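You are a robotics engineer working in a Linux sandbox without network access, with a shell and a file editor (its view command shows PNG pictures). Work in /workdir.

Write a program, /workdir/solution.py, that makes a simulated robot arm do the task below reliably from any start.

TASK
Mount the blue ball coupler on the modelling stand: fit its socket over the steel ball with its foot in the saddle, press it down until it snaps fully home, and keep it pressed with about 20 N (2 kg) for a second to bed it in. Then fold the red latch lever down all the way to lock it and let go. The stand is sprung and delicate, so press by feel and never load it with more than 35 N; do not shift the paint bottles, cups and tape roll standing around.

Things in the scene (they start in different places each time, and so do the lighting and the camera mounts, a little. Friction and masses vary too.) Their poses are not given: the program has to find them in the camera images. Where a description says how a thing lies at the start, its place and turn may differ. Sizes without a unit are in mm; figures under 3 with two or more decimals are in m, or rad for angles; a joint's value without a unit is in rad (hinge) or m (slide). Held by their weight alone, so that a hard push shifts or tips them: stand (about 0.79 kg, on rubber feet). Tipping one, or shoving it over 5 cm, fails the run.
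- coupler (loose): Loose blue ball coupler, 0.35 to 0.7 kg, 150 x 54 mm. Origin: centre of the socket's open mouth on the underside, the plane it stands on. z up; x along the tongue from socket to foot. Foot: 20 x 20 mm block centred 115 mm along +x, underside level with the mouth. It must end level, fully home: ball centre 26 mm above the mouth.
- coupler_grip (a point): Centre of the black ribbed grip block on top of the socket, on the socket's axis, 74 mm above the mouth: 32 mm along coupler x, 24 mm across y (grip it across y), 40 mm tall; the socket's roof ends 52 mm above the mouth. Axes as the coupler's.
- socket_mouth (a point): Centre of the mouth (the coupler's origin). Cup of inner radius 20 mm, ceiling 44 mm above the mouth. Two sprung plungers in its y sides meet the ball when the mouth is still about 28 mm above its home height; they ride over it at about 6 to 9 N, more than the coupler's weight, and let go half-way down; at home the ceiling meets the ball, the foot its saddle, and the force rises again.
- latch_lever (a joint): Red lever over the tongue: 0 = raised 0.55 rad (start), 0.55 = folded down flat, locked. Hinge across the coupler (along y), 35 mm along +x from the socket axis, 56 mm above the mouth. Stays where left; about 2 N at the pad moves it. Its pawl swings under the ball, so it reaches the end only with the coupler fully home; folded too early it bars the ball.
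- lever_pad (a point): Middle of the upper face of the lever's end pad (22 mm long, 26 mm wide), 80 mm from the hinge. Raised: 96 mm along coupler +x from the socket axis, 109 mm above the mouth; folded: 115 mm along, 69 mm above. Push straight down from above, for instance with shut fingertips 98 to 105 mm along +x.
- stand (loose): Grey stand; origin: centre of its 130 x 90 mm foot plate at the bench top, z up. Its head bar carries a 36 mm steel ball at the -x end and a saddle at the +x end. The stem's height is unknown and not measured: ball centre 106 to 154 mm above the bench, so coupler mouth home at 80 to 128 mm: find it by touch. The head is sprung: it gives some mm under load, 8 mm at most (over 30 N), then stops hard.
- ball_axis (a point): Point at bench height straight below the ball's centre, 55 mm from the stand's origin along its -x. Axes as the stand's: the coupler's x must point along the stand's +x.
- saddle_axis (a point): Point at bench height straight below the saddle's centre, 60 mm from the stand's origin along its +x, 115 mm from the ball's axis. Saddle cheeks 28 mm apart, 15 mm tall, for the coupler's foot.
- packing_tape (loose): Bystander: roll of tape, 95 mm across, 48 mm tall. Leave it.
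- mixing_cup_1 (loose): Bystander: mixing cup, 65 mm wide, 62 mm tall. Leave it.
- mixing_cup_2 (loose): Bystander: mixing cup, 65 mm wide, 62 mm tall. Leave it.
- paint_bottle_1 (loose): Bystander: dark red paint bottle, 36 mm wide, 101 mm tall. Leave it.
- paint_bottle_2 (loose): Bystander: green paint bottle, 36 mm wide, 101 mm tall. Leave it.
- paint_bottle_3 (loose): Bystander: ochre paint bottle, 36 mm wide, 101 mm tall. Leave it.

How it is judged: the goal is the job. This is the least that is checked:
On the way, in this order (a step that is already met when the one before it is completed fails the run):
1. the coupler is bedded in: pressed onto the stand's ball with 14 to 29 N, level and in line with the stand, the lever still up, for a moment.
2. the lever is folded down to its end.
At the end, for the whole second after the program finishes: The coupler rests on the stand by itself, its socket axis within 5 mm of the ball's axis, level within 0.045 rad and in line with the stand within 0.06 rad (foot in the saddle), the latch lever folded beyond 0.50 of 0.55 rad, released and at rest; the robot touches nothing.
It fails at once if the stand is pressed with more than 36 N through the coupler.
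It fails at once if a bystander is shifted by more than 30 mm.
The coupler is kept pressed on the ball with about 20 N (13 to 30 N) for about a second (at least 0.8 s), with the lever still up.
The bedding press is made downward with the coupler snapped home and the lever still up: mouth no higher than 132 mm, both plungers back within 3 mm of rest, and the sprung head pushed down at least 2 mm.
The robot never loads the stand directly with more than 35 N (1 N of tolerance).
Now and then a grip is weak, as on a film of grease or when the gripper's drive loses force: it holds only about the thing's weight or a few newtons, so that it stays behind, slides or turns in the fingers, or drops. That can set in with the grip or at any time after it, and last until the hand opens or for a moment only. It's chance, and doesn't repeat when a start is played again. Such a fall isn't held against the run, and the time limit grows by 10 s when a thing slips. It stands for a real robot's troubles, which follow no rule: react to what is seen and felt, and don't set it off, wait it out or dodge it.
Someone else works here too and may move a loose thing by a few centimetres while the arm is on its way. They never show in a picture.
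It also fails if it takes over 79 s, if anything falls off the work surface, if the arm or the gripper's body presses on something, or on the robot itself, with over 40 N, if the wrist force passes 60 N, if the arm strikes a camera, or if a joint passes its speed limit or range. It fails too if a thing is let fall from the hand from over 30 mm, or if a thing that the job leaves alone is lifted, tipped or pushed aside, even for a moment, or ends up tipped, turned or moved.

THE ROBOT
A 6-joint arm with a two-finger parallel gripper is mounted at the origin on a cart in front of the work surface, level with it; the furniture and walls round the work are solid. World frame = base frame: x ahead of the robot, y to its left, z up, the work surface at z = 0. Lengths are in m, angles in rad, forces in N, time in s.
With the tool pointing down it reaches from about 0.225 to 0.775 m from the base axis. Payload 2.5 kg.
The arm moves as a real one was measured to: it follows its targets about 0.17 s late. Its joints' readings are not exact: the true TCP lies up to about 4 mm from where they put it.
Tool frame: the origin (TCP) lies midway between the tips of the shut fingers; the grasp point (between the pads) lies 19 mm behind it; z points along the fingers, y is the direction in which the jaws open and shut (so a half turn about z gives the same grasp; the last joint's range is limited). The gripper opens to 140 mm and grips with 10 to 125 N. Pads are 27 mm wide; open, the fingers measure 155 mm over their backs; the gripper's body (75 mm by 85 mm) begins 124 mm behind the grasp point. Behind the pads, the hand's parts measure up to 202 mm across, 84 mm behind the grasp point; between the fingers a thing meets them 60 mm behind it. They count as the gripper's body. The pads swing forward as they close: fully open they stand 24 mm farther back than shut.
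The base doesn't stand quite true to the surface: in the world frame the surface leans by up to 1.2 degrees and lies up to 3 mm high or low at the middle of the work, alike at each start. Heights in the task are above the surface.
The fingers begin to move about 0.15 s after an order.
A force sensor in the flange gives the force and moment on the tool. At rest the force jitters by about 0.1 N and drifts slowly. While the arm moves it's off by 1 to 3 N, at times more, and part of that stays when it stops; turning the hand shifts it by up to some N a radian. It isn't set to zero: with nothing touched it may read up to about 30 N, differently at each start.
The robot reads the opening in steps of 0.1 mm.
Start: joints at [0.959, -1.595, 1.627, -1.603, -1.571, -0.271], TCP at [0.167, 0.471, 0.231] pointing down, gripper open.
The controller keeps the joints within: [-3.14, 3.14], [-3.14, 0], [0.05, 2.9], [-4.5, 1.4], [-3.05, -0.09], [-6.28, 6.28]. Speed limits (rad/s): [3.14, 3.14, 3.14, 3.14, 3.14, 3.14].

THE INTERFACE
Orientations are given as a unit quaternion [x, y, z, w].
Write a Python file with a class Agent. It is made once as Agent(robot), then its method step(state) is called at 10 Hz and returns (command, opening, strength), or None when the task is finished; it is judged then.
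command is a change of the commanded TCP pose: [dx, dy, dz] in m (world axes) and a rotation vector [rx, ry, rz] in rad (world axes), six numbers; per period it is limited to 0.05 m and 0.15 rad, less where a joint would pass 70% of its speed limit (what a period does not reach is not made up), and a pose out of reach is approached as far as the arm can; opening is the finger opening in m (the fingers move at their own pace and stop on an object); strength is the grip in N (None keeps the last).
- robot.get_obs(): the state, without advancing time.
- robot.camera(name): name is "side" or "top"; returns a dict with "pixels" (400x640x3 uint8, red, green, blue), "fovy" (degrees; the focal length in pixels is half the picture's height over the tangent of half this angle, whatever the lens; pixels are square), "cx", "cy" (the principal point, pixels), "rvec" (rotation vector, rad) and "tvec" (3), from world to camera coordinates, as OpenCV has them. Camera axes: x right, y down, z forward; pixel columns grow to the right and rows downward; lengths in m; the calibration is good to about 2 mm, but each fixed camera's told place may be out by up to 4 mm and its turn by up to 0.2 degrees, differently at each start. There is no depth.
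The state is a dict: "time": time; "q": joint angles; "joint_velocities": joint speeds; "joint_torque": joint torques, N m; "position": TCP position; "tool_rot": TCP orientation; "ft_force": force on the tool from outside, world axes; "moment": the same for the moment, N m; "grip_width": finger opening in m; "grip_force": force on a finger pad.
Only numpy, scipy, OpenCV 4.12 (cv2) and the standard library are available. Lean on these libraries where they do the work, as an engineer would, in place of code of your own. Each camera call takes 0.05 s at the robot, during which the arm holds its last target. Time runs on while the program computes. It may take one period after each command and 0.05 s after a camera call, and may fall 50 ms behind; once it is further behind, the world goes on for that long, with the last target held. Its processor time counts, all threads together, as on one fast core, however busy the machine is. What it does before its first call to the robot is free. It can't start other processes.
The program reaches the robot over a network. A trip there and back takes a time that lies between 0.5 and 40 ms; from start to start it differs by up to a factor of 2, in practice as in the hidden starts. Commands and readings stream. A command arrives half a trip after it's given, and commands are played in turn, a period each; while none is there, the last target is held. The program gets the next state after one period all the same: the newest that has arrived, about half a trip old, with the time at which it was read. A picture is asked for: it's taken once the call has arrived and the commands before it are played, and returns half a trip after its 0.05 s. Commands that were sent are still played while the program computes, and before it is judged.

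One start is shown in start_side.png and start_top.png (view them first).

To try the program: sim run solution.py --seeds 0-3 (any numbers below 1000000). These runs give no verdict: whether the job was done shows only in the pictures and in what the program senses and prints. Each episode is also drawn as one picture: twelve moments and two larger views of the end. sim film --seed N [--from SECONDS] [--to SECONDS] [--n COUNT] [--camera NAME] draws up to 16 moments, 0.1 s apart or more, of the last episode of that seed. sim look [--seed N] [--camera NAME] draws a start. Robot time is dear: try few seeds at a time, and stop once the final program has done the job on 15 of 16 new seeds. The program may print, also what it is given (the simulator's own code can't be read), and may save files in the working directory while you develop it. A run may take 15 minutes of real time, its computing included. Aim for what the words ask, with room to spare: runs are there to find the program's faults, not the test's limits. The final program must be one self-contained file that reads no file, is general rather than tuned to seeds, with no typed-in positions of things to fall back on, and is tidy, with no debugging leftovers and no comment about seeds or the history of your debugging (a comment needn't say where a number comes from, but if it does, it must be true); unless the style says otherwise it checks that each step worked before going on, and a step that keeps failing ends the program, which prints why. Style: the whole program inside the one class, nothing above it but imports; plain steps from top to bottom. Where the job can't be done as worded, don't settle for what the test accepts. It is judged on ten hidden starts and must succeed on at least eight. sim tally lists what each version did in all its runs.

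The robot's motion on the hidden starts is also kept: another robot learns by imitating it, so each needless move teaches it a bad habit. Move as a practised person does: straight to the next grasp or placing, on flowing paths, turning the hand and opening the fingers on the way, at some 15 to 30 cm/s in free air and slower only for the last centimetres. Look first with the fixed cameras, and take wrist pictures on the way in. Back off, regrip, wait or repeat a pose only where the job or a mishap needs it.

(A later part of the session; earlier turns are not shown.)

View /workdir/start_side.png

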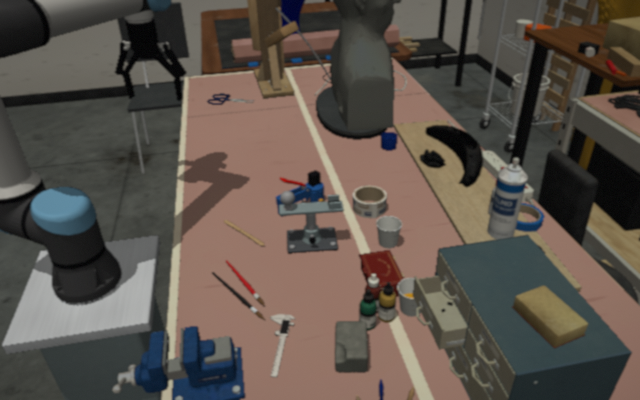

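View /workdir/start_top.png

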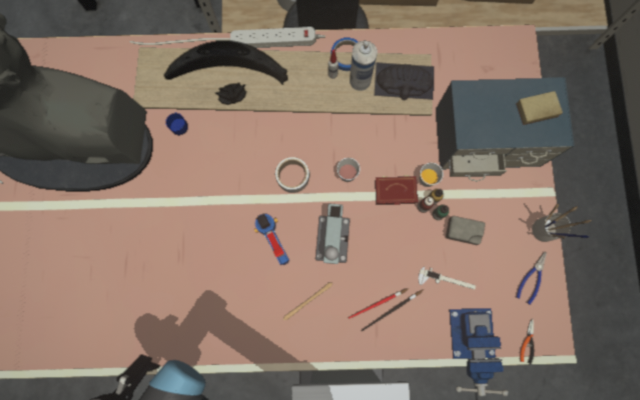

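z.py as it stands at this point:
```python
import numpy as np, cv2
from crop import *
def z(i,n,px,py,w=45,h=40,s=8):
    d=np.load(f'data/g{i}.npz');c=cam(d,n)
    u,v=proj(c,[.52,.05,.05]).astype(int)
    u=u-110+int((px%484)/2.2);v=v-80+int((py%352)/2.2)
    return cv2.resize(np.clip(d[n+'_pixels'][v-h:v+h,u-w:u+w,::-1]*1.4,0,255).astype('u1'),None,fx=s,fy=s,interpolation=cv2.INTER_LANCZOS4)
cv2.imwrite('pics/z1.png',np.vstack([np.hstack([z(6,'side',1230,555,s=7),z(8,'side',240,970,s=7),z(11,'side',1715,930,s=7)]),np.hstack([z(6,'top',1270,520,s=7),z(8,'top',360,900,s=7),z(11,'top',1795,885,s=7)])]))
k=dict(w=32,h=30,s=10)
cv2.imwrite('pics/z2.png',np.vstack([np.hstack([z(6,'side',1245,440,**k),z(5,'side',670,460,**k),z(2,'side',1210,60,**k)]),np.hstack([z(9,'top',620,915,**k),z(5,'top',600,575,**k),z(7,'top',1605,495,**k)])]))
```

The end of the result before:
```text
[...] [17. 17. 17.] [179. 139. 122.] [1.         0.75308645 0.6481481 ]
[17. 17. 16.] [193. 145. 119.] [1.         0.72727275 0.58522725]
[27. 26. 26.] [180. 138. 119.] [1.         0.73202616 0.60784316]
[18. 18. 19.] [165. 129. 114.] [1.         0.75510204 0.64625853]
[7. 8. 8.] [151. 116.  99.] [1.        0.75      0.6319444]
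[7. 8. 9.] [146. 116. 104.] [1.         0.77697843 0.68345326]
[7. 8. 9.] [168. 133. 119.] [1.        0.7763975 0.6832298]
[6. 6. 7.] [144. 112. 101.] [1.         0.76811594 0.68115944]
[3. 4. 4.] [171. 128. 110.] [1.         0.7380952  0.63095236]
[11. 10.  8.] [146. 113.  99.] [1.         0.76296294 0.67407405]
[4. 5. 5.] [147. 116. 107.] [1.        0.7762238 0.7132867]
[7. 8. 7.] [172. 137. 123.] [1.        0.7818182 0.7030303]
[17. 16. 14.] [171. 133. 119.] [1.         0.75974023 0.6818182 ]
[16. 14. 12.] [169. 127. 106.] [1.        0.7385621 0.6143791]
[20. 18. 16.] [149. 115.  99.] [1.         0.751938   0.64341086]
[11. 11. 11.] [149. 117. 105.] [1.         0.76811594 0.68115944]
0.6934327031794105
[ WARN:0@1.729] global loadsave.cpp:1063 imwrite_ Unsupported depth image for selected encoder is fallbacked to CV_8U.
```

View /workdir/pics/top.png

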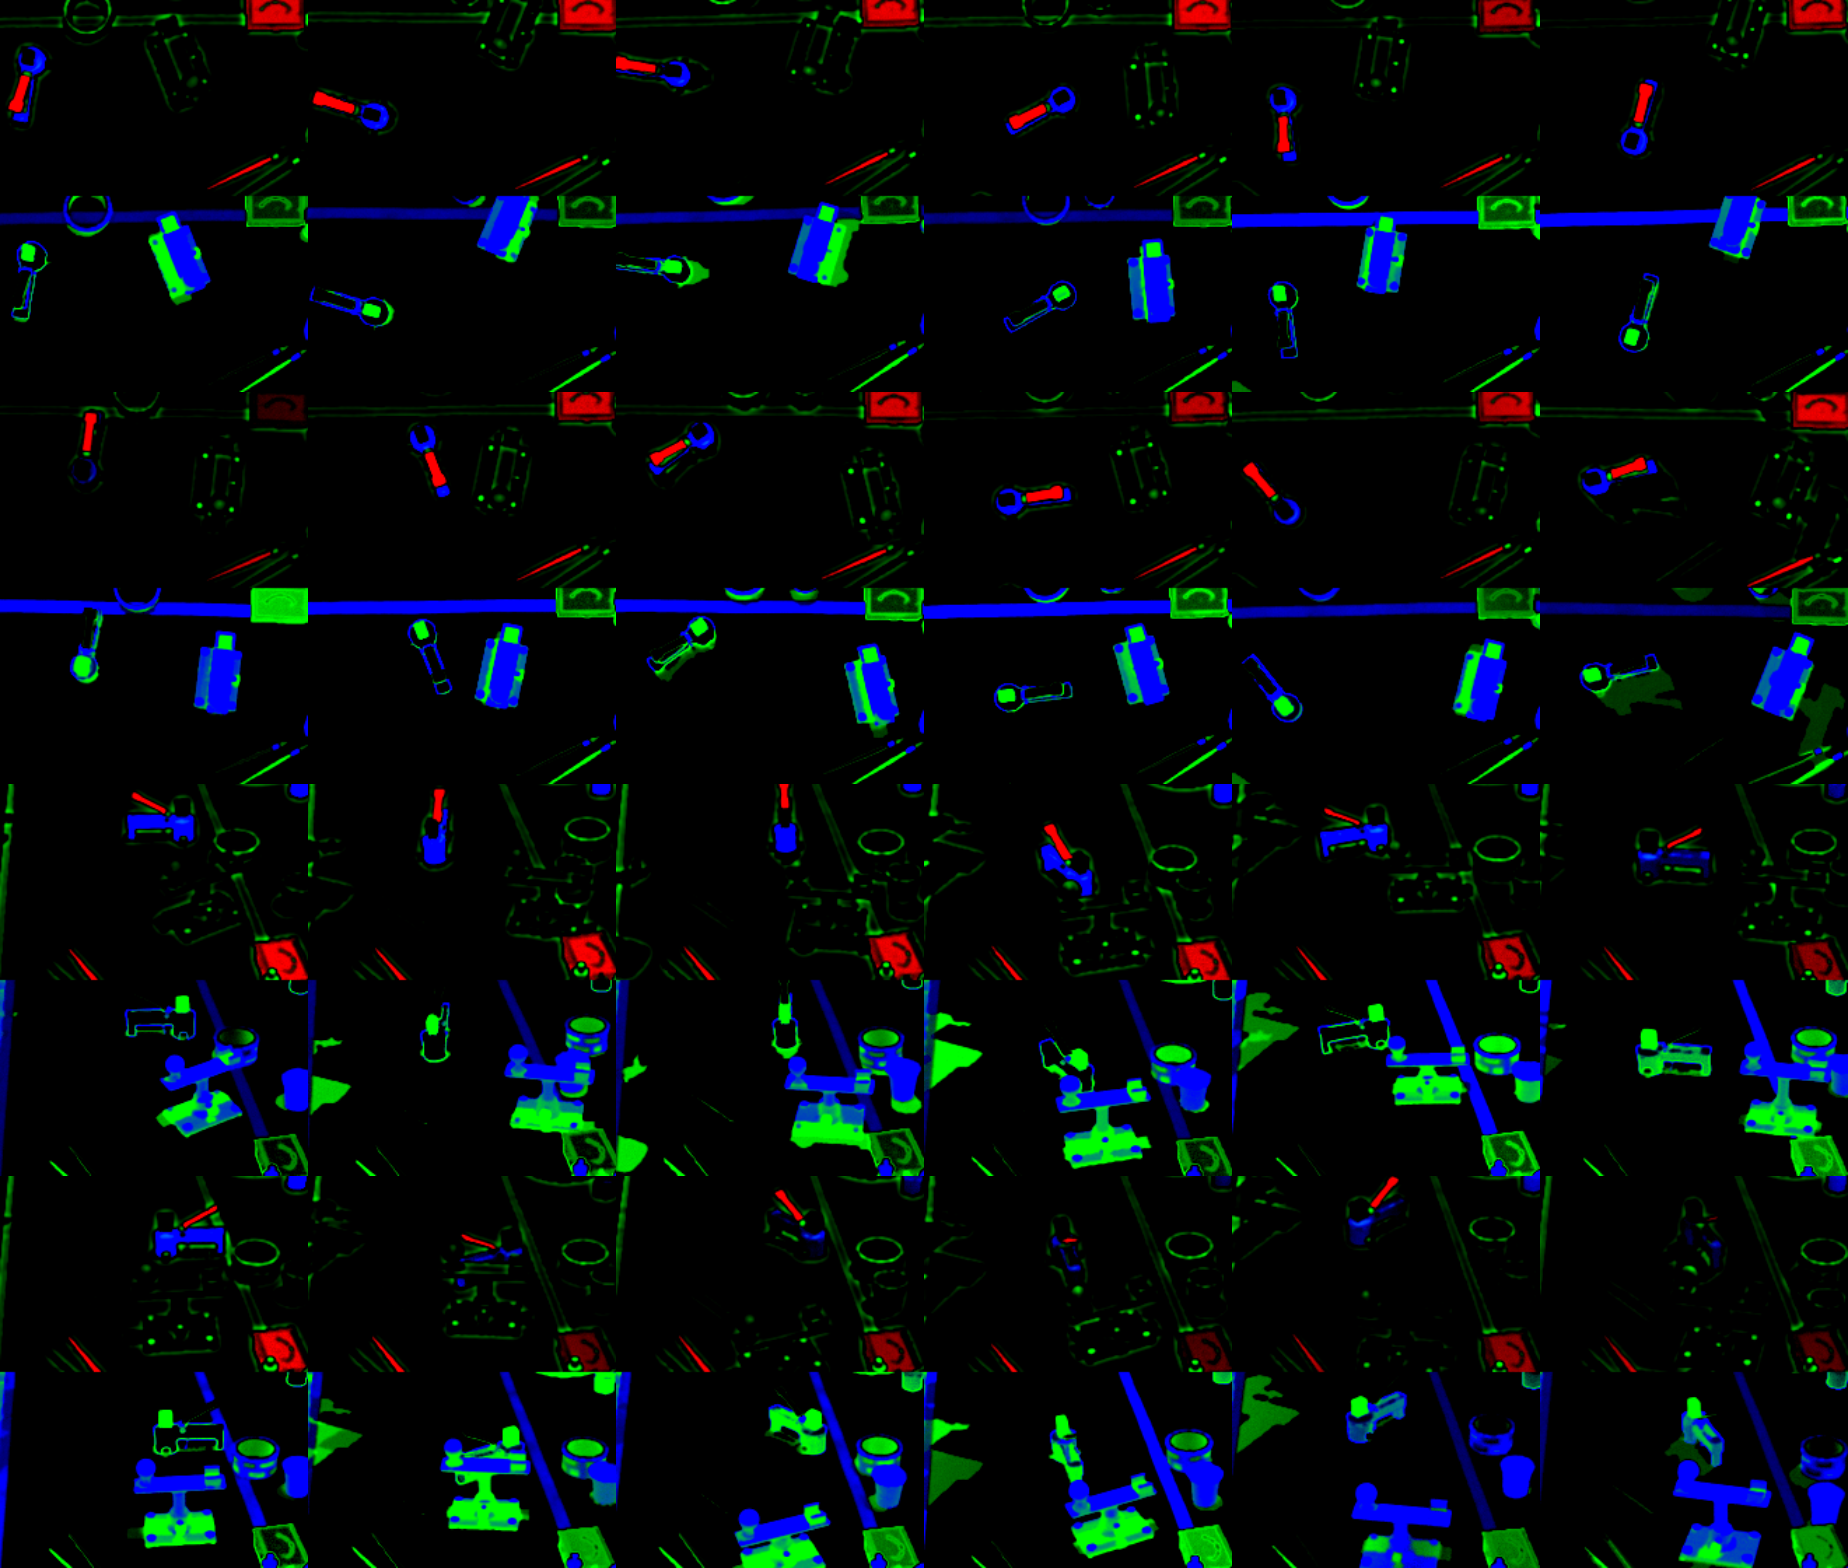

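```bash
cd /workdir; cat > vis.py <<'E'
import numpy as np, cv2
from scipy.spatial.transform import Rotation as Rot
class V:
    def view(self, shot):
        f = 200/np.tan(np.radians(shot["fovy"])/2)
        K = np.array([[f,0,shot["cx"]],[0,f,shot["cy"]],[0,0,1]])
        R = Rot.from_rotvec(shot["rvec"]).as_matrix()
        v = {"P": K@np.column_stack([R,shot["tvec"]]), "eye": -R.T@shot["tvec"], "rgb": shot["pixels"]}
        g = np.mgrid[.3:.65:12j,-.2:.35:12j,0:0:1j].reshape(3,-1).T
        uv = self.project(v,g).astype(int).clip(0,[639,399])
        bench = np.median(v["rgb"][uv[:,1],uv[:,0]],axis=0)
        r,g,b = [c.astype("f4")/np.float32(m) for c,m in zip(cv2.split(v["rgb"]),bench)]
        ramp = lambda x,a,b: np.clip((x-a)/(b-a),0,1)
        lum = (r+g+b)/3
        blue = ramp(np.minimum(b-r,b-1.8*g+.8*r),.04,.16)
        red = ramp(r-g,.12,.4)
        grey = ramp((b-r)/(b+r+.05),.02,.09)*(1-blue)
        v.update(blue=blue, red=red, grey=grey, dark=ramp(lum,.7,.4)*(1-blue)*(1-red),
                 spot=ramp(lum-cv2.blur(lum,(7,7)),.05,.3))
        return v
    @staticmethod
    def project(v,p):
        h = p@v["P"][:,:3].T+v["P"][:,3]
        return h[...,:2]/h[...,2:]
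    @staticmethod
    def box(x0,x1,y0,y1,z0,z1):
        return np.array([[[x0,y0,z],[x1,y0,z],[x1,y1,z],[x0,y1,z]] for z in (z0,z1)])/1000
    @staticmethod
    def drum(x,y,r,z0,z1):
        a=np.linspace(0,2*np.pi,16,endpoint=False)
        return np.array([np.column_stack([x+r*np.cos(a),y+r*np.sin(a),0*a+z]) for z in (z0,z1)])/1000
    @staticmethod
    def ball(x,y,z,r):
        k=np.arange(120)+.5; h=1-k/60; a=k*np.pi*(3-5**.5); s=np.sqrt(1-h*h)
        return ((np.column_stack([s*np.cos(a),s*np.sin(a),h])*r+[x,y,z])/1000)[None]
    G=dict(pz=8,sx=52,sy=33,sr=6,sz=11,bx0=-75,bx1=82,by=20,bz0=-42,bz1=-34,cx=15,cy=19,stem=13,col=20,colz=45,fl=26,flz=14,neck=9,ky=-42,kz=35,
           tz0=28,tz1=52,ty=13,tx=125,lw=9,l0=4,l1=10,p0=5,gy=33,gz=12,gtop=94,sock=27,lx=5)
    def stand_parts(self,h):
        G=self.G;h=h*1000;B=self.box;D=self.drum
        return ([B(-65,65,-45,45,1,G['pz'])]+[D(x*G['sx'],y*G['sy'],G['sr'],G['pz'],G['sz']) for x in(-1,1) for y in(-1,1)]+
          [D(0,0,G['fl'],G['pz'],G['flz']),D(0,0,G['col'],G['flz'],G['colz']),D(0,0,G['stem'],G['colz'],h+G['bz0']),self.ball(0,G['ky'],G['kz'],9),
           B(G['bx0'],G['bx1'],-G['by'],G['by'],h+G['bz0'],h+G['bz1']),
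           B(60-G['cx'],60+G['cx'],14,G['cy'],h+G['bz1'],h-11),B(60-G['cx'],60+G['cx'],-14,14,h+G['bz1'],h-26),B(60-G['cx'],60+G['cx'],-G['cy'],-14,h+G['bz1'],h-11),
           D(-55,0,G['neck'],h+G['bz1'],h-14),self.ball(-55,0,h,18)])
    def coupler_parts(self,lever=0):
        G=self.G;B=self.box;D=self.drum
        sw=Rot.from_rotvec([0,lever-.55,0]).as_matrix()
        return [B(105,125,-10,10,0,G['tz0']),self.ball(0,G['gy'],G['gz'],6),self.ball(0,-G['gy'],G['gz'],6),D(0,0,G['sock'],0,52),B(24,G['tx'],-G['ty'],G['ty'],G['tz0'],G['tz1']),
                B(-16,16,-12,12,52,G['gtop'])]+[p@sw.T+[.035,0,.056] for p in (B(G['lx'],69,-G['lw'],G['lw'],G['l0'],G['l1']),B(69,91,-13,13,G['p0'],13))]
    def place(self,parts,R,t):
        return [p@R.T+t for p in parts]
    def stand(self,p):
        return self.place(self.stand_parts(p[3]),Rot.from_rotvec([0,0,p[2]]).as_matrix(),[p[0],p[1],0])
    def coupler(self,p):
        return self.place(self.coupler_parts(),Rot.from_rotvec([0,0,p[2]]).as_matrix(),[p[0],p[1],0])

    def search(self,views,probes,lo,hi,yaws,cell=.004):
        size=np.ceil((np.array(hi)-lo)/cell).astype(int); m=int(.14/cell)
        maps={}
        for name,w,(x,y,z) in probes:
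            if (name,z) not in maps:
                A=np.array([[cell,0,lo[0]-m*cell],[0,cell,lo[1]-m*cell],[0,0,z/1000],[0,0,1]])
                maps[name,z]=sum(cv2.warpPerspective(v[name],v["P"]@A,tuple(size+2*m),flags=cv2.INTER_LINEAR|cv2.WARP_INVERSE_MAP) for v in views)
        best=(-9,)
        for yaw in yaws:
            c,s=np.cos(yaw)/cell/1000,np.sin(yaw)/cell/1000
            tot=np.zeros(size[::-1],'f4')
            for name,w,(x,y,z) in probes:
                i,j=m+round(c*x-s*y),m+round(s*x+c*y)
                tot+=np.float32(w)*maps[name,z][j:j+size[1],i:i+size[0]]
            _,val,_,at=cv2.minMaxLoc(tot)
            if val>best[0]: best=(val,lo[0]+cell*at[0],lo[1]+cell*at[1],yaw)
        return best[0]/len(views)/sum(w for _,w,_ in probes if w>0),np.array(best[1:])
    def coupler_probes(self):
        P=[("red",1.5,(35+.853*s-.523*8,0,round(56+.523*s+.853*8))) for s in (15,35,55,72,86)]
        P+=[("dark",1,(x,0,84)) for x in(-8,8)]
        P+=[("blue",1,(21*np.cos(a),21*np.sin(a),z)) for a in np.arange(6)*np.pi/3 for z in(20,45)]
        P+=[("blue",1,(x,0,42)) for x in(50,75,100,118)]+[("blue",1,(115,0,20))]
        return P
    def stand_probes(self,h):
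        P=[("spot",2,(x,y,10)) for x in(-52,52) for y in(-33,33)]
        P+=[("dark",.5,(x,y,10)) for x in(-35,0,35) for y in(-38,38)]
        P+=[("grey",.5,(x,y,10)) for x in(-58,-20,20,58) for y in(-38,38)]
        P+=[("grey",-.3,(x,y,10)) for x in(-50,0,50) for y in(-54,54)]
        P+=[("grey",.5,(x,y,h-36)) for x in(-68,-30,0,30,76) for y in(-13,13)]
        P+=[("dark",-.5,(x,0,h-36)) for x in(-30,0,30)]
        P+=[("grey",.5,(-55+x,y,h)) for x,y in((12,0),(-12,0),(0,12),(0,-12))]
        P+=[("grey",.5,(-55,0,h+14)),("dark",1,(60,0,h-26))]
        return P

    SS=4
    def draw(self,v,parts,corner,canvas,colours,order):
        for k in order:
            uv=((self.project(v,parts[k])-corner+.5)*self.SS-.5).round().astype("i4")
            cv2.fillConvexPoly(canvas,cv2.convexHull(uv.reshape(-1,2)),colours[2*k+1])
            if len(uv)==2: cv2.fillConvexPoly(canvas,uv[1],colours[2*k+2])
        return canvas
    def soften(self,c,sig):
        c=cv2.resize(c,None,fx=.5,fy=.5,interpolation=cv2.INTER_AREA)
        c=cv2.resize(c,None,fx=.5,fy=.5,interpolation=cv2.INTER_AREA)
        return cv2.GaussianBlur(c.astype('f4'),(0,0),sig)
    def fit(self,views,model,p,steps,iters=6,sig=.8,dbg=None,bydepth=False):
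        p=np.array(p,float);steps=np.array(steps);S=self.SS
        for it in range(iters):
            parts=model(p); shifted=[(model(p+d),model(p-d)) for d in np.diag(steps)]
            H=np.zeros((len(p),)*2);g=np.zeros(len(p));q=[]
            for v in views:
                uv=self.project(v,np.vstack([a.reshape(-1,3) for a in parts]))
                lo=np.maximum(uv.min(0).astype(int)-7,0);hi=np.minimum(uv.max(0).astype(int)+8,[640,400])
                img=v["rgb"][lo[1]:hi[1],lo[0]:hi[0]].astype("f4")
                order=range(len(parts))
                if bydepth: order=sorted(order,key=lambda k:(k>4,-np.linalg.norm(parts[k].mean((0,1))[:2]-v["eye"][:2]) if k<5 or v["eye"][2]<1 else k))
                n=2*len(parts)+1
                lab=self.draw(v,parts,lo,np.zeros((img.shape[0]*S,img.shape[1]*S),"u1"),list(range(n)),order)[S//2::S,S//2::S]
                out=(cv2.dilate(lab,np.ones((5,5),"u1"))==0).astype("f4")+1e-4
                bg=cv2.GaussianBlur(img*out[...,None],(0,0),2)/cv2.GaussianBlur(out,(0,0),2)[...,None]
                bg=cv2.resize(bg.astype("u1"),None,fx=S,fy=S,interpolation=cv2.INTER_NEAREST)
                cnt=np.bincount(lab.ravel(),minlength=n)[:,None]+1e-3
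                mean=lambda a:np.column_stack([np.bincount(lab.ravel(),a[...,c].ravel(),n) for c in range(3)])/cnt
                col=mean(img)
                ren=lambda ps:self.soften(self.draw(v,ps,lo,bg.copy(),col.clip(0,255).tolist(),order),sig)
                col=col+mean(img-ren(parts))
                r0=ren(parts);res=img-r0
                J=np.stack([(ren(a)-ren(b)).ravel()/2 for a,b in shifted],1)
                e2=(res**2).sum(2)
                w=np.repeat((1/(1+cv2.blur(e2,(3,3))/25**2)).ravel(),3)
                H+=J.T@(J*w[:,None]);g+=J.T@(w*res.ravel())
                q.append(np.log1p(e2/25**2).sum())
                if dbg is not None and it==iters-1: dbg.append(np.hstack([img,r0,128+2*res]))
            d=np.linalg.solve(H+np.eye(len(p))*100,g)
            p+=np.clip(1.3*d,-3,3)*steps
        return p,q
E
cat > t1.py <<'E'
from vis import *
import time,pickle
cv2.setNumThreads(1)
V_=V();np.set_printoptions(precision=4,suppress=True,linewidth=200)
def load(i):
    d=np.load(f'data/g{i}.npz')
    return [V_.view({k:d[n+'_'+k] for k in('pixels','fovy','cx','cy','rvec','tvec')}) for n in('top','side')]
def sheet(D,fn,n=4,s=2):
    h=max(d.shape[0] for d in D);w=max(d.shape[1] for d in D)
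    D=[np.pad(d,((0,h-d.shape[0]),(0,w-d.shape[1]),(0,0))) for d in D]
    while len(D)%n: D.append(0*D[0])
    cv2.imwrite(fn,cv2.resize(np.vstack([np.hstack(D[k:k+n]) for k in range(0,len(D),n)]).clip(0,255).astype('u1')[...,::-1],None,fx=s,fy=s,interpolation=cv2.INTER_CUBIC))
if __name__=="__main__":
  D=[];E=[];out=[]
  for i in range(12):
    t=time.time();vs=load(i);t1=time.time()
    sc,c=V_.search(vs,V_.coupler_probes(),(.25,-.25),(.72,.45),np.arange(-18,18)*np.pi/18)
    ss,s,h=max(((*V_.search(vs,V_.stand_probes(h),(.3,-.25),(.72,.25),np.arange(-7,8)*.1),h) for h in(110,120,130,140,150)),key=lambda a:a[0])
    t2=time.time()
    cs=[V_.fit([v],V_.coupler,c,[.001,.001,.015],dbg=D,bydepth=True)[0] for v in vs]
    s1=V_.fit(vs[1:],V_.stand,[*s,h/1000],[.001,.001,.015,.001],dbg=E)[0]
    s0=V_.fit(vs[:1],lambda p:V_.stand([*p,s1[3]]),s,[.001,.001,.015],dbg=E)[0]
    print(i,'%.2f %.2f'%(sc,ss),c,cs[0],cs[1]-cs[0],'|',s,h,s1,s1[:3]-s0,np.diff([t,t1,t2,time.time()]).round(2))
    out.append((cs,s0,s1))
  pickle.dump(out,open('p.pk','wb'))
  sheet(D,'pics/z1.png');sheet(E,'pics/z2.png')
E
OMP_NUM_THREADS=1 python3 t1.py
```

View /workdir/pics/z1.png

View /workdir/pics/z2.png

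```text
0 0.87 0.67 [ 0.59    0.35   -3.1416] [ 0.5837  0.345  -3.2908] [0.007  0.0011 0.0116] | [0.576 0.05  0.4  ] 130 [0.579  0.0425 0.37   0.1345] [ 0.0057 -0.0062  0.0071] [0.29 0.26 0.41]
1 0.77 0.69 [0.466  0.278  1.2217] [0.4677 0.2742 1.2901] [-0.0036 -0.0007  0.0152] | [ 0.648  0.014 -0.4  ] 130 [ 0.6429  0.0119 -0.38    0.1354] [-0.0042  0.0002  0.0231] [0.18 0.23 0.43]
2 0.64 0.73 [0.562  0.29   1.5708] [0.5582 0.2912 1.4236] [-0.0031  0.0031  0.0059] | [ 0.596  0.006 -0.3  ] 130 [ 0.5939  0.0089 -0.3051  0.124 ] [-0.0017  0.0034  0.029 ] [0.07 0.26 0.41]
3 0.83 0.76 [0.506  0.138  2.0944] [0.5013 0.1337 2.0831] [ 0.0009 -0.0044 -0.0375] | [ 0.52  -0.046  0.1  ] 140 [ 0.5201 -0.0482  0.0676  0.1435] [ 0.0003 -0.0012  0.0055] [0.03 0.27 0.48]
4 0.84 0.77 [ 0.506   0.314  -2.9671] [ 0.5056  0.309  -3.0012] [-0.001   0.009  -0.0536] | [ 0.58  0.11 -0.2 ] 110 [ 0.5804  0.1151 -0.1663  0.1113] [-0.0004  0.0057  0.0107] [0.05 0.29 0.34]
5 0.88 0.77 [ 0.426   0.226  -0.3491] [ 0.4219  0.2218 -0.3107] [ 0.0012 -0.0002  0.0813] | [ 0.648  0.01  -0.3  ] 150 [ 0.6502  0.0096 -0.3203  0.1505] [ 0.0035 -0.0015  0.0214] [0.05 0.17 0.41]
6 0.76 0.75 [ 0.538   0.25   -0.1745] [ 0.5379  0.2446 -0.1668] [0.0052 0.0101 0.0614] | [ 0.528 -0.026 -0.1  ] 140 [ 0.5277 -0.0228 -0.0919  0.1407] [0.0018 0.0049 0.0118] [0.08 0.24 0.38]
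7 0.65 0.76 [ 0.61    0.182  -2.7925] [ 0.6094  0.179  -2.7831] [-0.0013  0.0019 -0.0135] | [ 0.532  0.026 -0.2  ] 140 [ 0.5294  0.022  -0.2038  0.1476] [-0.0045  0.0002  0.0188] [0.08 0.23 0.48]
8 0.73 0.65 [0.614  0.246  2.2689] [0.6163 0.2447 2.2254] [-0.0093  0.0068 -0.0012] | [ 0.496 -0.102  0.2  ] 110 [ 0.4949 -0.105   0.2198  0.1087] [-0.0096 -0.0006  0.0045] [0.07 0.24 0.38]
9 0.78 0.78 [ 0.486   0.238  -1.5708] [ 0.4832  0.2387 -1.4874] [ 0.0024 -0.0083 -0.0116] | [ 0.54 -0.03  0.2 ] 110 [ 0.5389 -0.0345  0.2351  0.1135] [ 0.0018 -0.0059  0.006 ] [0.04 0.21 0.43]
10 0.85 0.65 [0.466  0.306  0.6981] [0.4675 0.3035 0.6548] [-0.0012  0.0113  0.0217] | [ 0.504 -0.09  -0.3  ] 130 [ 0.503  -0.0861 -0.2708  0.1283] [-0.0006  0.0037  0.0066] [0.06 0.25 0.43]
11 0.67 0.72 [ 0.522   0.302  -1.3963] [ 0.5176  0.2967 -1.2959] [ 0.0058  0.0074 -0.108 ] | [ 0.52  -0.074 -0.4  ] 150 [ 0.5231 -0.0734 -0.371   0.1563] [0.0064 0.0014 0.0129] [0.04 0.26 0.4 ]
```

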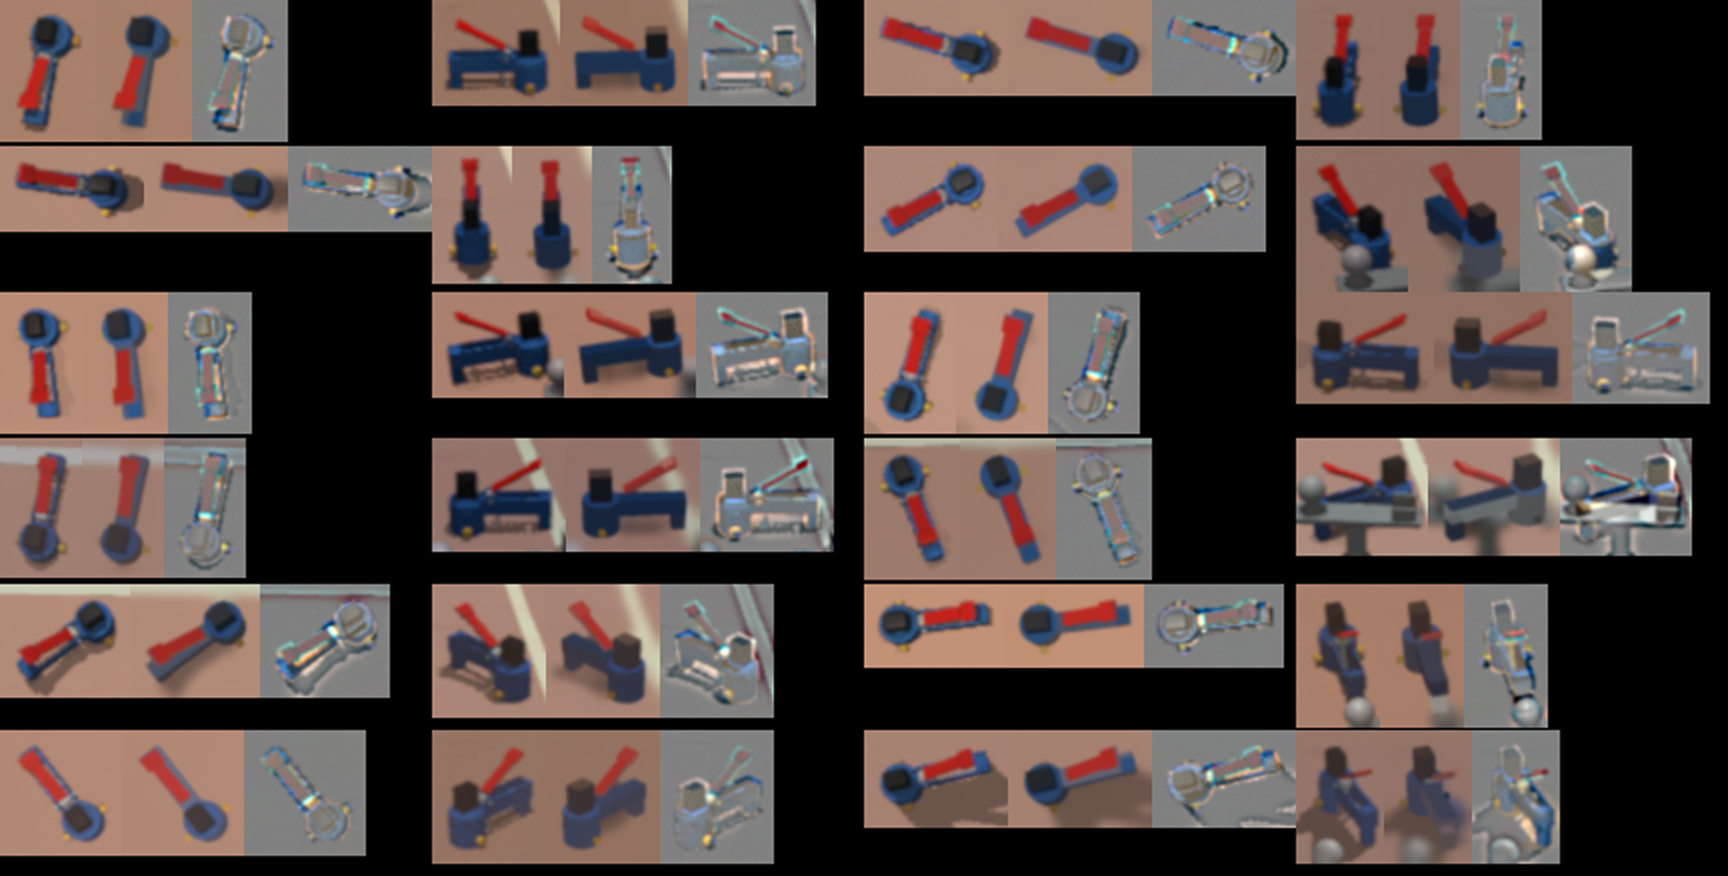

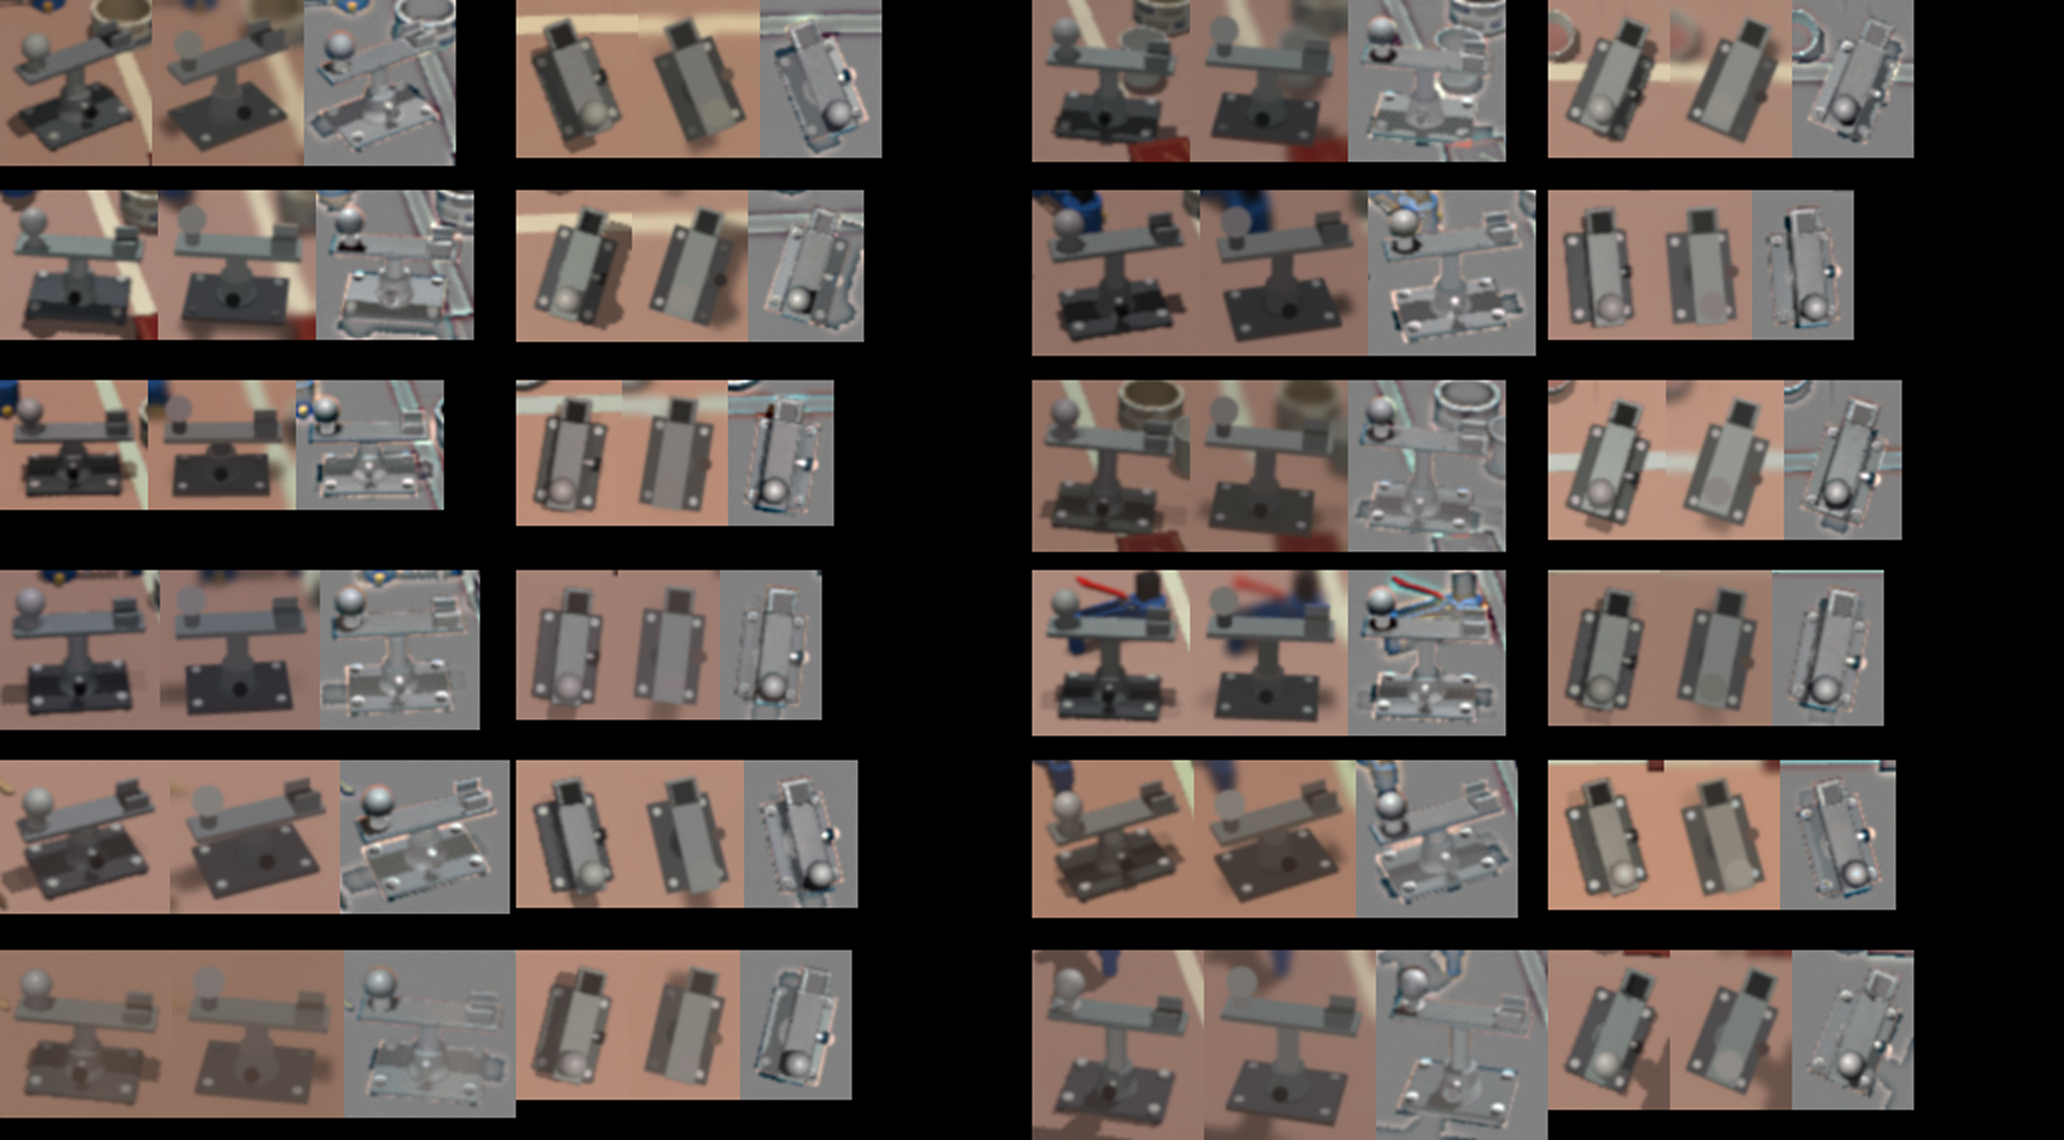

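```bash
cd /workdir; sed -i 's/        return p,q$/        self.H,self.g=H,g\n        return p,q/' vis.py
cat > t2.py <<'E'
from t1 import *
import sys
out=pickle.load(open('p.pk','rb'));VS=[load(i) for i in range(12)]
which=sys.argv[1]; sig=float(sys.argv[2])
keys={'s':'pz sx sy sr sz bx0 bx1 by bz0 bz1 cx cy stem col colz fl flz neck ky kz'.split(),'c':'tz0 tz1 ty tx lw l0 l1 p0 gy gz gtop sock lx'.split()}[which]
G0=dict(V_.G);gv=np.array([G0[k] for k in keys]+[0,0],float)
def mk(n):
    def model(p):
        V_.G=dict(G0,**dict(zip(keys,p[n:-2])))
        R=Rot.from_rotvec([p[-2]/100,p[-1]/100,0]).as_matrix()@Rot.from_rotvec([0,0,p[2]]).as_matrix()
        return V_.place(V_.stand_parts(p[3] if n==4 else mk.h) if which=='s' else V_.coupler_parts(),R,[p[0],p[1],0])
    return model
P={}
for i in range(12):
    if which=='s': P[i,1]=out[i][2];P[i,0]=out[i][1]
    else:
        P[i,0]=out[i][0][0]
        if i not in(3,7,9): P[i,1]=out[i][0][1]
for it in range(6):
    A=np.eye(len(gv))*3000;b=0;Q=0
    for (i,c),p in P.items():
        n=len(p);mk.h=P[i,1][3] if which=='s' else 0
        st=[.001,.001,.015,.001][:n];m=mk(n)
        p,q=V_.fit([VS[i][c]],lambda p:m(np.r_[p,gv]),p,st,iters=2,sig=sig,bydepth=which=='c');P[i,c]=p;Q+=q[0]
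        V_.fit([VS[i][c]],m,np.r_[p,gv],st+[1]*len(gv),iters=1,sig=sig,bydepth=which=='c')
        H,g=V_.H,V_.g;K=H[n:,:n]@np.linalg.inv(H[:n,:n])
        A+=H[n:,n:]-K@H[:n,n:];b=b+g[n:]-K@g[:n]
    gv+=np.clip(1.3*np.linalg.solve(A,b),-2,2)
print(which,sig,round(Q),{k:round(float(x),1) for k,x in zip(keys+['rx','ry'],gv)},gv[-2:])
print(np.array([(P[i,1][:3]-P[i,0])*1000 for i in range(12) if (i,1) in P]).T.round(1))
E
export OMP_NUM_THREADS=1; for a in "s .8" "s .65" "c .8" "c .65"; do python3 t2.py $a & done; wait
```

```text
c 0.8 10859 {'tz0': 34.3, 'tz1': 56.6, 'ty': 14.7, 'tx': 123.6, 'lw': 8.4, 'l0': 6.6, 'l1': 10.8, 'p0': 8.2, 'gy': 30.7, 'gz': 14.2, 'gtop': 90.1, 'sock': 26.8, 'lx': 7.9, 'rx': 0.4, 'ry': -0.8} [ 0.4498 -0.794 ]
[[  6.5  -3.5  -2.4  -1.5   0.9   4.6  -9.2  -2.    6.6]
 [ -3.3   0.2   7.1   8.8  -1.8   8.3   5.8   9.7  10.7]
 [ 15.2  22.7   6.1  12.6   5.4  -7.9   9.7  11.  -21. ]]
c 0.65 11344 {'tz0': 34.2, 'tz1': 56.4, 'ty': 14.7, 'tx': 123.7, 'lw': 8.4, 'l0': 6.3, 'l1': 10.6, 'p0': 8.0, 'gy': 30.8, 'gz': 14.1, 'gtop': 90.2, 'sock': 26.8, 'lx': 7.9, 'rx': 0.3, 'ry': -0.7} [ 0.3054 -0.6981]
[[  6.6  -3.7  -2.2  -1.6   1.1   4.4  -9.1  -1.8   6.4]
 [ -2.2  -0.3   8.1   9.7  -2.    8.6   6.2  10.1  10.3]
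 [ 24.1  18.8   6.2  21.3  10.8  -6.8  10.3   9.7 -17.5]]
s 0.65 27744 {'pz': 5.7, 'sx': 51.9, 'sy': 33.3, 'sr': 7.2, 'sz': 15.4, 'bx0': -76.8, 'bx1': 81.4, 'by': 18.7, 'bz0': -38.9, 'bz1': -30.7, 'cx': 14.3, 'cy': 19.9, 'stem': 12.4, 'col': 19.1, 'colz': 45.1, 'fl': 29.1, 'flz': 12.6, 'neck': 16.3, 'ky': -37.6, 'kz': 32.1, 'rx': 1.0, 'ry': -1.0} [ 0.9511 -1.0069]
[[ 5.7 -5.  -2.3  1.  -0.1  3.1  2.2 -4.  -9.1  2.  -1.3  6.6]
 [-6.   0.5  5.4 -1.4  6.4 -1.9  4.8 -0.1 -1.3 -6.7  3.5  2.6]
 [-8.4 -1.1 16.5 -1.3  3.5  8.7 -1.5  3.1  3.8 -2.  -0.6  4. ]]
s 0.8 27273 {'pz': 5.7, 'sx': 51.9, 'sy': 33.3, 'sr': 7.2, 'sz': 15.2, 'bx0': -76.9, 'bx1': 81.2, 'by': 18.7, 'bz0': -38.8, 'bz1': -30.8, 'cx': 14.3, 'cy': 19.8, 'stem': 12.3, 'col': 19.1, 'colz': 44.8, 'fl': 29.0, 'flz': 12.0, 'neck': 17.0, 'ky': -37.6, 'kz': 32.0, 'rx': 0.9, 'ry': -0.9} [ 0.891 -0.912]
[[ 5.4 -4.9 -2.3  1.1 -0.2  3.1  2.2 -3.9 -9.2  2.  -1.1  6.5]
 [-6.   0.6  5.2 -1.3  6.7 -1.8  5.   0.6 -1.3 -6.6  3.6  2.2]
 [-6.  -0.9 17.7 -1.6  5.3  8.1 -1.3  2.3  4.6 -3.1 -3.1  4.8]]
```

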